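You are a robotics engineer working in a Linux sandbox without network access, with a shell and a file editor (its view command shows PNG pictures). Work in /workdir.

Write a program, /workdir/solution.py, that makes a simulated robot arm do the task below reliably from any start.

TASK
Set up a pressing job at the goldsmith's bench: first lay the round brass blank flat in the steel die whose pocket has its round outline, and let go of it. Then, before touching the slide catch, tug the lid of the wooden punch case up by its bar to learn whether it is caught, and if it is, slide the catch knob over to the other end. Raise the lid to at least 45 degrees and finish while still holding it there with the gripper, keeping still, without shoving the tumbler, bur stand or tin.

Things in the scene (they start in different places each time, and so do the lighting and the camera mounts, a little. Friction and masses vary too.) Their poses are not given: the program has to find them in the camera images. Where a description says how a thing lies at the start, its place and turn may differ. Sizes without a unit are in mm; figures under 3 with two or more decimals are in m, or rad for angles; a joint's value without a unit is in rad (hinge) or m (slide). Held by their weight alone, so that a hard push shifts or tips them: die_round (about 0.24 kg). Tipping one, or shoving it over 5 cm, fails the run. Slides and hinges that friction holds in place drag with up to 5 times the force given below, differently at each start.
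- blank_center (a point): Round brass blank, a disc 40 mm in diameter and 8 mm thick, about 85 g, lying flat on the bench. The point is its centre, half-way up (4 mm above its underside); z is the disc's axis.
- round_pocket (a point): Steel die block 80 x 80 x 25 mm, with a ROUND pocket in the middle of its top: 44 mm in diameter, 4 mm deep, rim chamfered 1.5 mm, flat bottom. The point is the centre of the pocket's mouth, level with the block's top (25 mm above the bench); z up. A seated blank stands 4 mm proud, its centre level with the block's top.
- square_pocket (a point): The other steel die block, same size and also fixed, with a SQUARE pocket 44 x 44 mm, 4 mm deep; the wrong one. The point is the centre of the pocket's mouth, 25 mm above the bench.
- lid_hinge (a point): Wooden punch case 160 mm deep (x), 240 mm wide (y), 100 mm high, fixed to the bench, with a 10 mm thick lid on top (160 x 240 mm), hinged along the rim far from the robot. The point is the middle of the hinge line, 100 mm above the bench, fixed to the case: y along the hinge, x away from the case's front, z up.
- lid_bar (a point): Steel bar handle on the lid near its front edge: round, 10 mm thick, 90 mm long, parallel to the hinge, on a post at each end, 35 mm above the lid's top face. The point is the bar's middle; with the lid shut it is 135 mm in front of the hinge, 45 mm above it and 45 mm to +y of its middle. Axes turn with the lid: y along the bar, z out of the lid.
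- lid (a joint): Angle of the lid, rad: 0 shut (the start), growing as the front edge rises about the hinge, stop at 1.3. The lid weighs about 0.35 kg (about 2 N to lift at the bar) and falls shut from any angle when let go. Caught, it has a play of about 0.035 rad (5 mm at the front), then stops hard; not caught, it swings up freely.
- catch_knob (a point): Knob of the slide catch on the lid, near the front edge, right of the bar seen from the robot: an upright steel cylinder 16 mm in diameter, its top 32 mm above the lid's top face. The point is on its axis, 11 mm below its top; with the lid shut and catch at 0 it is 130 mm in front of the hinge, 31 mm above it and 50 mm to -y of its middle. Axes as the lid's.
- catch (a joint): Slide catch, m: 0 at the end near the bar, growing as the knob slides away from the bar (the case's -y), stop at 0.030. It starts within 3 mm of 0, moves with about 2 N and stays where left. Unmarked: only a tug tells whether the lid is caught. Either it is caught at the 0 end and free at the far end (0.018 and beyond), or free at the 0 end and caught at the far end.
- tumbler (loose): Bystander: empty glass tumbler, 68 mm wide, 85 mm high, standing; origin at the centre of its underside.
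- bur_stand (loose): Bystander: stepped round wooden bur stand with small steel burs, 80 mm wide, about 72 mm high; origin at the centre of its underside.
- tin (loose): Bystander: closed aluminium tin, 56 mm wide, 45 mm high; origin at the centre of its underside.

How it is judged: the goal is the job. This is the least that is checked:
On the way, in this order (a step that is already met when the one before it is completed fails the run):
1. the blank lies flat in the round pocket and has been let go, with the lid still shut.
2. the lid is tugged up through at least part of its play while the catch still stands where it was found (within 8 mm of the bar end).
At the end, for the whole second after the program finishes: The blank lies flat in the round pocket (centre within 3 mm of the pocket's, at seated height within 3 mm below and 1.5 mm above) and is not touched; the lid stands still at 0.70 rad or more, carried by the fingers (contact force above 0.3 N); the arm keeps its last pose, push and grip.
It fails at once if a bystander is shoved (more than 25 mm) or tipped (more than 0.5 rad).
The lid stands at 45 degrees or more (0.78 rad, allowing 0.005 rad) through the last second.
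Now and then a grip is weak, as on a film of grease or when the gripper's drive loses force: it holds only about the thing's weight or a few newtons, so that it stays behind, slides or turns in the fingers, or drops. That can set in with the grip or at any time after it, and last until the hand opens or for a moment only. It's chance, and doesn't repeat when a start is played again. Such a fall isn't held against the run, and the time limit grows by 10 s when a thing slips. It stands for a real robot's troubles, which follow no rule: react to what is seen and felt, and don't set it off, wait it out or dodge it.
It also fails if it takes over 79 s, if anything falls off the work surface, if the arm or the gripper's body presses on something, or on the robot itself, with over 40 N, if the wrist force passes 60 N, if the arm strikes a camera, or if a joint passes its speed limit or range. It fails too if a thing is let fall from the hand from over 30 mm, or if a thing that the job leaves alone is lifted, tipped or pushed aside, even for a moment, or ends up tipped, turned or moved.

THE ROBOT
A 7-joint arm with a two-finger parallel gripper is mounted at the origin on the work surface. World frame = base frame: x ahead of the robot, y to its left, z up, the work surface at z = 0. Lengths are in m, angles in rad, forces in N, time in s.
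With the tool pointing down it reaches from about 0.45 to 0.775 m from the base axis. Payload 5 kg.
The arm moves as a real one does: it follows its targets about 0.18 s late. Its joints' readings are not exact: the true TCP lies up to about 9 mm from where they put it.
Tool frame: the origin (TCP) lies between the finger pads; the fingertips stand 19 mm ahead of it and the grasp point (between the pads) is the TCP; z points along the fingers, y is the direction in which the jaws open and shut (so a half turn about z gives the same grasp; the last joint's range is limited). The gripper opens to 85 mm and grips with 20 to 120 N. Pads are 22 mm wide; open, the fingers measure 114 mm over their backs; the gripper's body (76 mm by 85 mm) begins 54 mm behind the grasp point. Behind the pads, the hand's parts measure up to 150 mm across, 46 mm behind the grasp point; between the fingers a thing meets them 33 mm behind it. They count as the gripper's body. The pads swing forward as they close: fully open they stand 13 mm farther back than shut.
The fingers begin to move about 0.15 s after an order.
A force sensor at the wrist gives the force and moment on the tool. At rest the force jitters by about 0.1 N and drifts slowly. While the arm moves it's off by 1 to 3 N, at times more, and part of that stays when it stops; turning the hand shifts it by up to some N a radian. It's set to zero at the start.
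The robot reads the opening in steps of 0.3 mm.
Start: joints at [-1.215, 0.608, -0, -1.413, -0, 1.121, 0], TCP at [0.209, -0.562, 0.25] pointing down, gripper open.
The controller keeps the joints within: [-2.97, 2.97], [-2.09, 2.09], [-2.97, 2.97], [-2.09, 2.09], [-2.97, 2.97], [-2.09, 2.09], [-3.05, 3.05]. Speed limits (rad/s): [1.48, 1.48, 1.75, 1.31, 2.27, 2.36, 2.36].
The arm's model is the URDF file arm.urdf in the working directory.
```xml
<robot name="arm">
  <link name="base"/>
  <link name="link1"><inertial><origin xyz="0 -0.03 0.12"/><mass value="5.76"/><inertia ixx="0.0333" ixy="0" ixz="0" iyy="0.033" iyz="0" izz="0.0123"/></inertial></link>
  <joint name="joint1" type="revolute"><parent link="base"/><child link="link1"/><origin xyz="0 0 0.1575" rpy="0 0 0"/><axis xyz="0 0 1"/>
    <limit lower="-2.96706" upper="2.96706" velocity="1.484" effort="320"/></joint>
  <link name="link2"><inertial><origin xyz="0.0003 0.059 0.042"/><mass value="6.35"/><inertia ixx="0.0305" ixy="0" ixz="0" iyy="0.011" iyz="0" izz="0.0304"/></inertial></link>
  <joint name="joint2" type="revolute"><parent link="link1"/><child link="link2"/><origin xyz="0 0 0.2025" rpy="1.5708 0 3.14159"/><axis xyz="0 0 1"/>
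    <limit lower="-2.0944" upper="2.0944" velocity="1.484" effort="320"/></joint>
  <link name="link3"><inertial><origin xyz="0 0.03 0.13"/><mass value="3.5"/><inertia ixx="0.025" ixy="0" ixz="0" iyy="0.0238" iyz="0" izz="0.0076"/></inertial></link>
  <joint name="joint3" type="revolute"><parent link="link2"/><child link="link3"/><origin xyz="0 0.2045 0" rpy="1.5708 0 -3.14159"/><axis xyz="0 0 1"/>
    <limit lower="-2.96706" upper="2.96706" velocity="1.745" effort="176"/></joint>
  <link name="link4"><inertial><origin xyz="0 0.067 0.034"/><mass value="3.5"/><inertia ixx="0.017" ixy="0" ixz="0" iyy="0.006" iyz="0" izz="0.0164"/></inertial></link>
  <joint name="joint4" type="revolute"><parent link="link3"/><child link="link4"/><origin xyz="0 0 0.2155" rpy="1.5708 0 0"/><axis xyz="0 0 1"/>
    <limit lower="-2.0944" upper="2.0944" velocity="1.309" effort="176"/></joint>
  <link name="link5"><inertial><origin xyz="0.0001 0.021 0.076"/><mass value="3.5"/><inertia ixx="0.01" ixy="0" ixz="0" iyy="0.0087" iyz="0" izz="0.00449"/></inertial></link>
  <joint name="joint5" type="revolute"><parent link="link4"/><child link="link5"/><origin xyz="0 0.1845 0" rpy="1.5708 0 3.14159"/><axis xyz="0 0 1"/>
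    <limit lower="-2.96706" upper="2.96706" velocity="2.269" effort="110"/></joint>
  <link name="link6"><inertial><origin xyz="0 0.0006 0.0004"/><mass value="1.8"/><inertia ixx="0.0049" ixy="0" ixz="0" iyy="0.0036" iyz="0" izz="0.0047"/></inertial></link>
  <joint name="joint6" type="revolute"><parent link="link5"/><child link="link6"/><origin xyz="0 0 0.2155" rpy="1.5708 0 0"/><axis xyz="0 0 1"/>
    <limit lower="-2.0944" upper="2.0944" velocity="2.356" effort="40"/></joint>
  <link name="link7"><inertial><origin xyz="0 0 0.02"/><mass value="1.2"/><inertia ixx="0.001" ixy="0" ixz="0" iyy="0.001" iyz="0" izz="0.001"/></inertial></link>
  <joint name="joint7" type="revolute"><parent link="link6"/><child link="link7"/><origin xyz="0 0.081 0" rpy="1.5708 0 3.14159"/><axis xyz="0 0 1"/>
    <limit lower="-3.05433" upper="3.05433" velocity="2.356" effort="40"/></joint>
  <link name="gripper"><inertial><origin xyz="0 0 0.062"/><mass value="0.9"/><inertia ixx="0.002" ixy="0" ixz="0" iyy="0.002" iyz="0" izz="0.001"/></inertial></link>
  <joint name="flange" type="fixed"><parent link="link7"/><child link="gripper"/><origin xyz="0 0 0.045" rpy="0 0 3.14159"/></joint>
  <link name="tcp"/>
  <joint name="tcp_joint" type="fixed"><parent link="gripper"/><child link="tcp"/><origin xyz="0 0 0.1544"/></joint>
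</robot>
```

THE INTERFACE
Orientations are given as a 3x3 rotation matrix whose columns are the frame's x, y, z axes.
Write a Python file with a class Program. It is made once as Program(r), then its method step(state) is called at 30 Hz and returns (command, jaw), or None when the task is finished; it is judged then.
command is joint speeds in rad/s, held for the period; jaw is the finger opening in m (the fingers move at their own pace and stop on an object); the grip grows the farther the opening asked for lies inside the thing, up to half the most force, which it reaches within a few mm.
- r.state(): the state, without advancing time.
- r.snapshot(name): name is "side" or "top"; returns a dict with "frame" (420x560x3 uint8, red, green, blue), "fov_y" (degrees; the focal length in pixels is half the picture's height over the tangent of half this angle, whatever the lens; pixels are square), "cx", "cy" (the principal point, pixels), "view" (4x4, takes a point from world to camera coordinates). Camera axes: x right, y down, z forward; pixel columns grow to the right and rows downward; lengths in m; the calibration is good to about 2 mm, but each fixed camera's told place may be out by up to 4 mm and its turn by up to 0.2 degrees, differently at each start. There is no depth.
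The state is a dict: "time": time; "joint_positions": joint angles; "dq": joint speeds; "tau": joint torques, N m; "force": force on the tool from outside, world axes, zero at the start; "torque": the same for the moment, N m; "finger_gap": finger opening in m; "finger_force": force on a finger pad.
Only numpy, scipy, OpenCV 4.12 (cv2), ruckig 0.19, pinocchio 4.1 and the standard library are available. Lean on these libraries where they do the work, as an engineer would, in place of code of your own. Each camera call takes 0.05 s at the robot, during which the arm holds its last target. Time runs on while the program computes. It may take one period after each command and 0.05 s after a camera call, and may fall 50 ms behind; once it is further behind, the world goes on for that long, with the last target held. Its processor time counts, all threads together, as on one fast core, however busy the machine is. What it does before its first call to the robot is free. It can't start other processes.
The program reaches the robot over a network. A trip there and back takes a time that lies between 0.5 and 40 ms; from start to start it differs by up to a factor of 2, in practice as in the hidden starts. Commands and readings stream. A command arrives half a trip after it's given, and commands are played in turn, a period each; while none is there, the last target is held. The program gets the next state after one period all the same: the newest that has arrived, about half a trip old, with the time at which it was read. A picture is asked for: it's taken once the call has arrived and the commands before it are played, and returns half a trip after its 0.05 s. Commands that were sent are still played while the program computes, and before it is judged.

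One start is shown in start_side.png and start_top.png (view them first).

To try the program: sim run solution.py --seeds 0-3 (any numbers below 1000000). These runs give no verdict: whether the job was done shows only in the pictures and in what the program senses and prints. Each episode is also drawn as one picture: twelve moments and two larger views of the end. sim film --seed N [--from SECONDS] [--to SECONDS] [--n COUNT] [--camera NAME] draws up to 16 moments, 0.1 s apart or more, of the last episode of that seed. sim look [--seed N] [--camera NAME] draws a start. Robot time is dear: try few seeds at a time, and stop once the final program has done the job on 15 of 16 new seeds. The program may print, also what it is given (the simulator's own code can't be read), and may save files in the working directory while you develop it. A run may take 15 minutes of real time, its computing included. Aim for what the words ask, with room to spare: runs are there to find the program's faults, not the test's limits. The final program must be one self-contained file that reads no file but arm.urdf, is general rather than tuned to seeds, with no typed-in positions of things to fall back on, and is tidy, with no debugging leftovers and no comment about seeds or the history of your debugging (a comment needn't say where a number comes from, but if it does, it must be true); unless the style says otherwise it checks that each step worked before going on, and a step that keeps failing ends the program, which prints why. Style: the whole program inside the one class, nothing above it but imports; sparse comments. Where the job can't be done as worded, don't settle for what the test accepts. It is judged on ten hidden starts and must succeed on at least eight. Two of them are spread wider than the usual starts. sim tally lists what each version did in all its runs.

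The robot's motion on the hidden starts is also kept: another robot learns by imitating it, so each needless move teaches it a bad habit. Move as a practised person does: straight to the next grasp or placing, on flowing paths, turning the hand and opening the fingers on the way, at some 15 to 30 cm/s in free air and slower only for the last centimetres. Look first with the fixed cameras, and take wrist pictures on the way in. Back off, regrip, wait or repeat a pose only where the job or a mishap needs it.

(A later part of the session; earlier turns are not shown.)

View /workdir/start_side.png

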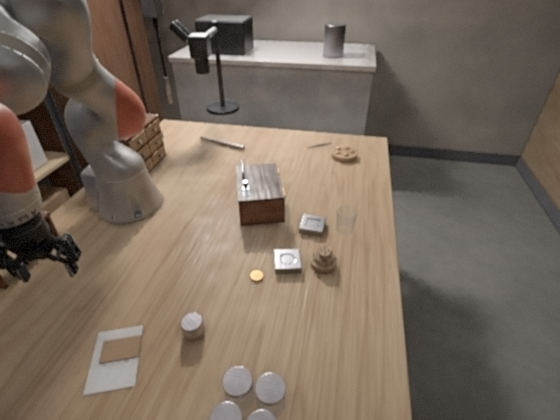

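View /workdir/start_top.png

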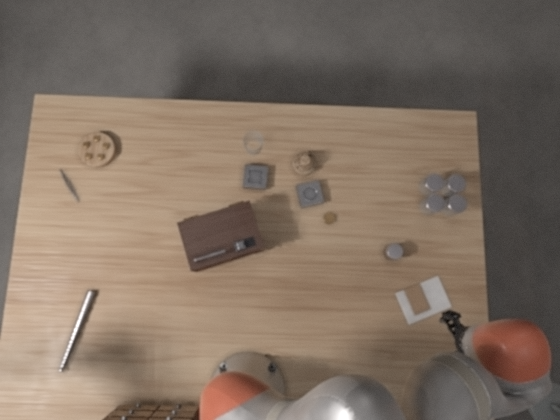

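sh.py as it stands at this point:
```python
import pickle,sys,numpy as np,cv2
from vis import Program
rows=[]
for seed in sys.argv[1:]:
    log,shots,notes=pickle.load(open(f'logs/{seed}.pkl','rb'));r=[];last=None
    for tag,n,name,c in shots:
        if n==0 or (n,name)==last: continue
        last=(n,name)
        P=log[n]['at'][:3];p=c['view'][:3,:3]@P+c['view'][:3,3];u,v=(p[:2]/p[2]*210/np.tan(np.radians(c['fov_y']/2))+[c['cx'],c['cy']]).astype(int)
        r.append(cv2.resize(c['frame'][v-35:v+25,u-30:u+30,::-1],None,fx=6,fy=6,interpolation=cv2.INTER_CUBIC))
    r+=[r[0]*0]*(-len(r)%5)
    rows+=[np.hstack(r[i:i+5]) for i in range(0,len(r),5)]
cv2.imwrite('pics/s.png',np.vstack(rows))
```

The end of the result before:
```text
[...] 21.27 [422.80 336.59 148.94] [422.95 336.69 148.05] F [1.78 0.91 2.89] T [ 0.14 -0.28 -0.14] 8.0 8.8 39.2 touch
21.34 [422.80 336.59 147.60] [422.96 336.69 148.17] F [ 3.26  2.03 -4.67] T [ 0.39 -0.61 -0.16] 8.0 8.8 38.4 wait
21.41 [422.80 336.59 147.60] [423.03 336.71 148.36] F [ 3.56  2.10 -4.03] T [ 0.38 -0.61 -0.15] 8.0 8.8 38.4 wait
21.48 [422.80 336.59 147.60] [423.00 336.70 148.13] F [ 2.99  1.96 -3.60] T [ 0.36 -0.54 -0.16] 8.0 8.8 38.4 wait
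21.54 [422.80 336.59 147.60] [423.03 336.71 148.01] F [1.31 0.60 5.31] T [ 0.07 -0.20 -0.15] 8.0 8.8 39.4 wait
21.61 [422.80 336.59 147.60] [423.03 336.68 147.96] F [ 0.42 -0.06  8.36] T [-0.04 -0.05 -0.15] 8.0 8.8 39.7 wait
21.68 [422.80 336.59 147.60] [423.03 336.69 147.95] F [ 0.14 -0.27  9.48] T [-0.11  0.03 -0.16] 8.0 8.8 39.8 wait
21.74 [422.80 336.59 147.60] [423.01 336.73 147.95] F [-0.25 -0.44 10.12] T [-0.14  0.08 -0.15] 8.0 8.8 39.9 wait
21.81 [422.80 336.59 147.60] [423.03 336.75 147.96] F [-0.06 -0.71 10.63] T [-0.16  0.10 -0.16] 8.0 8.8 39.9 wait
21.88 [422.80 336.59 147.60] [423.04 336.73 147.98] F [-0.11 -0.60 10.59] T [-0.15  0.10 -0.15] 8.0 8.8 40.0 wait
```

```bash
cd /workdir; cat > hand.txt <<'E'

    @staticmethod
    def setback(gap):
        """How far the pads stand behind their shut position."""
        return 0.0572 - np.sqrt(0.0575 ** 2 - (gap / 2 - 0.0057) ** 2)

    W=[0.0035,0.011,0.005,0.0135,0.0045,0.018,0.006,0.012,0.005,0.008,0.036,0.073,0.0]
    def hand_parts(self, gap):
        """Corner points of the gripper's convex parts: across the pads, along the jaws, up from the TCP."""
        W=self.W
        g, b = gap / 2, self.setback(gap)
        swing = np.arcsin((g - 0.0057) / 0.0575) - 0.7
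        knuckle = (0.0306 + 0.0317 * np.cos(swing + 0.117), 0.0887 + 0.0317 * np.sin(swing + 0.117))
        inner, outer = (g + 0.0075, b + 0.0255), (g + 0.0255, b + 0.032)
        links = [((g + W[0], b - 0.0155+W[12]), (g + W[0]+0.001, b + 0.02), W[0], W[1]), (inner, outer, W[2], W[3]),
                 (inner, (0.0132, 0.0827), W[4], W[5]), (outer, knuckle, W[6], W[7]),
                 (knuckle, (0.0306, 0.0887), W[8], W[9])]
        c, s = np.cos(np.arange(12) * np.pi / 6), np.sin(np.arange(12) * np.pi / 6)
        parts = [np.vstack([np.c_[W[10] * c, W[10] * s, np.full(12, z)] for z in (0.095, 0.15)]),
                 np.array([(x, y, z) for x in (-0.03, 0.03) for y in (-0.025, 0.025) for z in (W[11], 0.1)])]
        for start, end, radius, half in links:
            part = np.vstack([np.c_[np.full(12, x), y + radius * c, z + radius * s]
                              for y, z in (start, end) for x in (-half, half)])
            parts += [part, part * (1, -1, 1)]
        return parts

    def hand_mask(self,cam,pose,gap,corner,n):
        mask = np.zeros((4 * n, 4 * n), np.uint8)
        for part in self.hand_parts(gap):
            uv = self.project(cam, part @ self.turn(pose[3] - np.pi / 2).T + pose[:3]) - corner
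            cv2.fillConvexPoly(mask, cv2.convexHull(np.round((4 * uv + 1.5) * 16).astype(np.int32)), 255, cv2.LINE_AA, 4)
        return cv2.GaussianBlur(mask.astype(np.float32) / 255, None, 3.0)

    def find_hand(self, cam, empty, pose, gap):
        """Pixels by which the gripper's dark outline is seen off the place that the joints give."""
        n = 80
        corner = np.round(self.project(cam, pose[:3] + (0, 0, 0.04))).astype(int) - n // 2
        mask=self.hand_mask(cam,pose,gap,corner,n)
        seen, behind = (cv2.getRectSubPix(np.exp(c["light"]), (n, n), tuple(corner + (n - 1) / 2)) for c in (cam, empty))
        v, u = np.mgrid[:n, :n].astype(np.float32)
        wrist = self.project(cam, pose[:3] + (0, 0, 0.125))[1] - corner[1]
        used = (v > wrist+6) & (cv2.dilate(mask[2::4, 2::4], np.ones((11, 11))) > 0.5)
        dark = np.percentile(seen[used], 10)

        def misfit(shift):
            cover = map_coordinates(mask, [4 * (v[used] - shift[1]) + 1.5, 4 * (u[used] - shift[0]) + 1.5], order=1)
            return (cover * dark + (1 - cover) * behind[used] - seen[used]) / 25

        start = min(((i, j) for i in range(-8, 9, 2) for j in range(-8, 9, 2)), key=lambda s: np.abs(misfit(s)).sum())
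        best = least_squares(misfit, np.array(start) + 0.01, loss="soft_l1", diff_step=None, xtol=1e-3)
        r=np.zeros((n,n));r[used]=best.fun
        self.dbg=(seen,r,best.cost/used.sum())
        return best.x
E
cat > th.py <<'E'
import pickle,sys,time,numpy as np,cv2
src="from scipy.ndimage import map_coordinates\n"+open('vis.py').read()+open('hand.txt').read();exec(src)
np.set_printoptions(precision=2,suppress=True,linewidth=200)
class R:
    def snapshot(s,n): return s.c
p=Program();p.r=R();items=[]
def cam(c): p.r.c=c;return p.look('x')
for seed in sys.argv[1:]:
    log,shots,notes=pickle.load(open(f'logs/{seed}.pkl','rb'));last=0
    empty=cam([s for s in shots if s[2]=='side'][0][3])
    for tag,n,name,c in shots:
        if name=='side' and n!=last: last=n;items.append((cam(c),empty,log[n]['at'],log[n]['finger_gap']))
def show():
    ims=[]
    for it in items:
        t=time.process_time();s=p.find_hand(*it);print(s,'%.3f %.3f'%(p.dbg[2],time.process_time()-t))
        ims.append(cv2.resize(np.vstack([p.dbg[0],128+40*p.dbg[1]]).clip(0,255).astype(np.uint8),None,fx=4,fy=4,interpolation=0))
    cv2.imwrite('pics/h.png',np.vstack([np.hstack(ims[i:i+6]) for i in range(0,12,6)]))
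if __name__=='__main__': show()
E
OMP_NUM_THREADS=1 python th.py 1 2
```

View /workdir/pics/h.png

```text
[-0.83  0.36] 0.321 0.031
[-0.86  0.34] 0.339 0.029
[-1.    0.79] 0.313 0.032
[-0.35  0.3 ] 0.362 0.034
[-0.37  0.26] 0.366 0.033
[-1.13  1.64] 0.204 0.017
[ 0.09 -0.8 ] 0.405 0.019
[ 0.05 -0.81] 0.393 0.023
[ 0.26 -0.32] 0.446 0.022
[-0.77 -0.93] 0.403 0.019
[-0.82 -0.5 ] 0.367 0.022
[-0.85  1.11] 0.427 0.021
```

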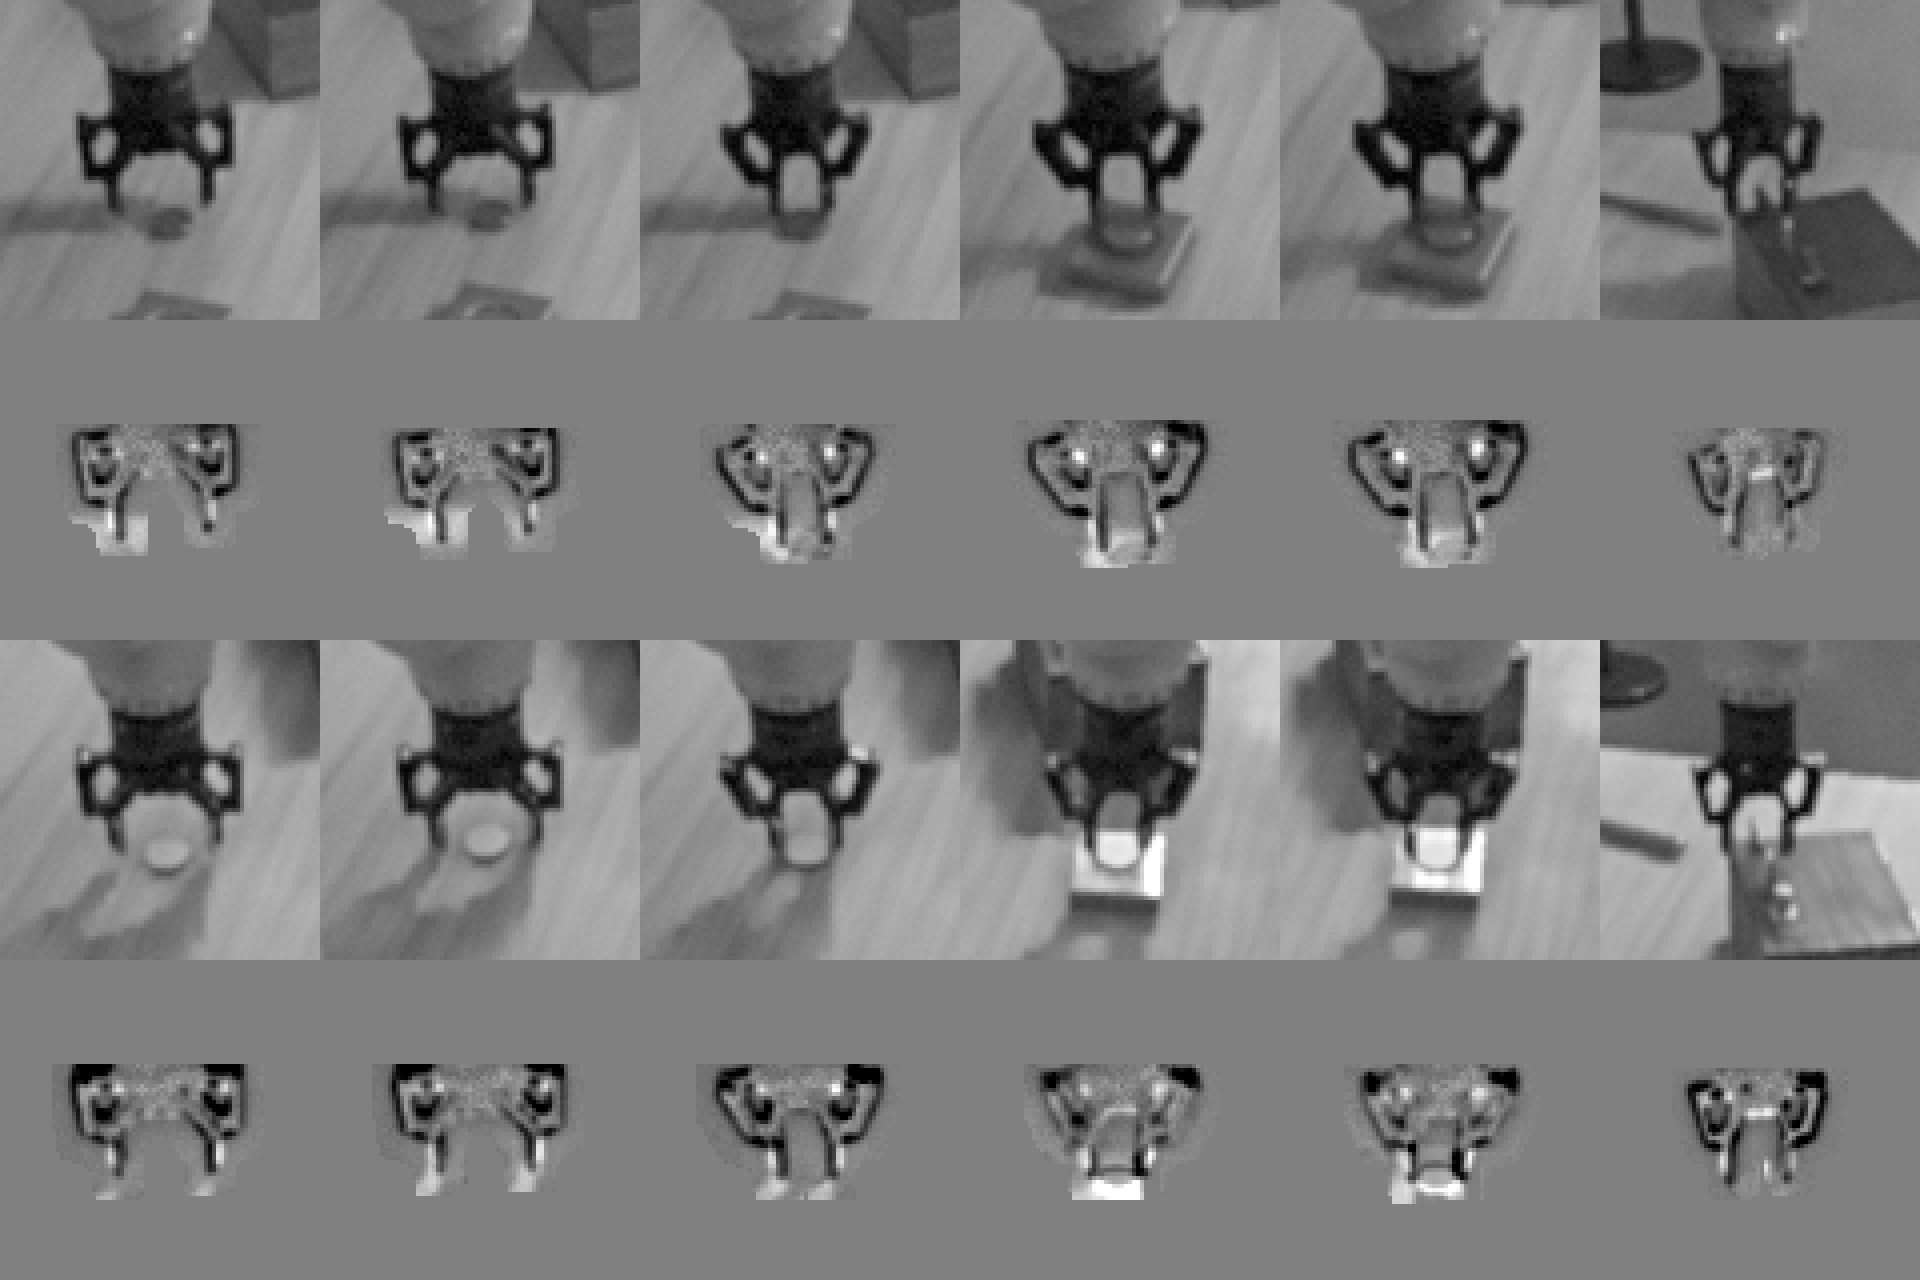

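```bash
cd /workdir; cat > hand.txt <<'E'

    @staticmethod
    def setback(gap):
        """How far the pads stand behind their shut position."""
        return 0.0572 - np.sqrt(0.0575 ** 2 - (gap / 2 - 0.0057) ** 2)

    W=np.array([3.5,11,4,12,4,17,5,10,5,8,36,73,4.5,30,25,7.5,25.5,0,3,95.,0])/1000
    def hand_parts(self, gap):
        """Corner points of the gripper's convex parts: across the pads, along the jaws, up from the TCP."""
        W=self.W
        g, b = gap / 2, self.setback(gap)
        swing = np.arcsin((g - 0.0057) / 0.0575) - 0.58
        knuckle = (0.0306 + 0.0317 * np.cos(swing), 0.0887 + 0.0317 * np.sin(swing))
        inner, outer = (g + 0.0075, b + 0.0255), (g + 0.0255, b + 0.032)
        links = [((g + W[12], b - 0.019+W[0]), (g + W[12]+W[17], b + 0.02), W[0], W[1]), (inner, outer, W[2], W[3]),
                 (inner, (0.0132, 0.0827), W[4], W[5]), (outer, knuckle, W[6], W[7]),
                 (knuckle, (0.0306, 0.0887), W[8], W[9])]
        c, s = np.cos(np.arange(12) * np.pi / 6), np.sin(np.arange(12) * np.pi / 6)
        parts = [np.vstack([np.c_[W[10] * c, W[10] * s, np.full(12, z)] for z in (W[19], 0.15)]),
                 np.array([(x, y, z) for x in (-W[13], W[13]) for y in (-W[14], W[14]) for z in (W[11], 0.1)])]
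        for start, end, radius, half in links:
            part = np.vstack([np.c_[np.full(12, x), y + radius * c, z + radius * s]
                              for y, z in (start, end) for x in (-half, half)])
            parts += [part, part * (1, -1, 1)]
        return parts

    def hand_mask(self,cam,pose,gap,corner,n):
        mask = np.zeros((8 * n, 8 * n), np.uint8)
        for part in self.hand_parts(gap):
            uv = self.project(cam, part @ self.turn(pose[3] - np.pi / 2).T + pose[:3]) - corner
            cv2.fillConvexPoly(mask, cv2.convexHull(np.round((8 * uv + 3.5) * 16).astype(np.int32)), 255, shift=4)
        mask=cv2.resize(mask, (4*n, 4*n), interpolation=cv2.INTER_AREA)
        return cv2.GaussianBlur(mask.astype(np.float32) / 255, None, self.W[18]*1000)

    def find_hand(self, cam, empty, pose, gap, fixed=None):
        """Pixels by which the gripper's dark outline is seen off the place that the joints give."""
        n = 80
        corner = np.round(self.project(cam, pose[:3] + (0, 0, 0.04))).astype(int) - n // 2
        mask=self.hand_mask(cam,pose,gap,corner,n)
        seen, behind = (cv2.getRectSubPix(np.exp(c["light"]), (n, n), tuple(corner + (n - 1) / 2)) for c in (cam, empty))
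        v, u = np.mgrid[:n, :n].astype(np.float32)
        wrist = self.project(cam, pose[:3] + (0, 0, 0.1))[1] - corner[1]
        tip = self.project(cam, pose[:3] + (0, 0, -0.025))[1] - corner[1]
        used = (v > wrist) & (v<tip)&(abs(u-n/2)<27)
        dark = np.percentile(seen[used], 5)
        G=self.G
        def misfit(shift):
            cover = map_coordinates(mask, [4 * (v[used] - shift[1]) + 1.5, 4 * (u[used] - shift[0]) + 1.5], order=1)
            return ((cover * dark**G + (1 - cover) * behind[used]**G)**(1/G) - seen[used]) / 15
        if fixed is not None: return misfit(fixed)
        start = min(((i, j) for i in range(-8, 9, 2) for j in range(-8, 9, 2)), key=lambda s: np.abs(misfit(s)).sum())
        best = least_squares(misfit, np.array(start) + 0.01, loss="cauchy", xtol=1e-3)
        r=np.zeros((n,n));r[used]=best.fun
        self.dbg=(seen,r,best.cost/used.sum())
        return best.x
    G=2.0
E
cat > th2.py <<'E'
from th import *
use=[items[i] for i in (0,1,5,6,7,11)]
for G in (1.0,1.5,2.2):
    p.G=G;W0=Program.W.copy();x=np.r_[W0*1000,np.ravel([p.find_hand(*it) for it in use])];n=len(W0)
    def f(x):
        p.W=x[:n]/1000
        r=np.concatenate([p.find_hand(*it,fixed=x[n+2*i:n+2*i+2]) for i,it in enumerate(use)])
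        return np.r_[np.sign(r)*np.sqrt(np.log1p(r*r)),(x[:n]-W0*1000)*.8]
    for it in range(7):
        r=f(x);J=np.array([(f(x+h*e)-f(x-h*e))/(2*h) for e,h in zip(np.eye(len(x)),[.4]*n+[.1]*12)]).T
        x=x-np.linalg.solve(J.T@J+.1*np.eye(len(x)),J.T@r)
    print(G,(f(x)**2).sum(),x[:n],x[n:])
show()
E
OMP_NUM_THREADS=1 python th2.py 1 2
```

View /workdir/pics/h.png

```text
1.0 3855.495948990323 [ 3.94  7.52  1.72  8.1   3.34 12.95  3.71  9.79  1.7   5.19 37.21 69.76  5.12 23.66 26.36  7.5  25.5   2.74  3.29 85.57  0.  ] [-0.94  0.66 -0.95  0.7  -1.07  1.51  0.32 -0.03  0.28 -0.08 -0.98  1.05]
1.5 3882.3000448478138 [ 4.64  8.1   2.61  8.11  3.97 13.33  4.36  9.92  2.37  5.58 37.76 69.23  5.26 23.97 26.6   7.5  25.5   2.48  3.12 85.5   0.  ] [-0.94  0.69 -0.94  0.73 -1.08  1.5   0.31 -0.03  0.27 -0.07 -0.97  1.03]
2.2 3903.609441061355 [ 5.51  8.09  3.87  7.79  4.86 13.13  5.14 10.04  3.4   5.18 38.62 68.86  5.36 24.72 25.4   7.5  25.5   2.27  2.87 85.55  0.  ] [-0.93  0.68 -0.93  0.74 -1.09  1.52  0.32 -0.06  0.3  -0.07 -0.96  1.06]
[-0.93  0.68] 0.224 0.046
[-0.93  0.74] 0.281 0.046
[-0.95  0.74] 0.209 0.035
[-0.43  0.53] 0.175 0.049
[-0.4   0.48] 0.175 0.032
[-1.09  1.51] 0.127 0.022
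[ 0.31 -0.04] 0.214 0.022
[ 0.28 -0.05] 0.210 0.029
[ 0.3  -0.07] 0.196 0.028
[-0.59  0.05] 0.221 0.034
[-0.59  0.16] 0.227 0.038
[-0.96  1.05] 0.199 0.026
```

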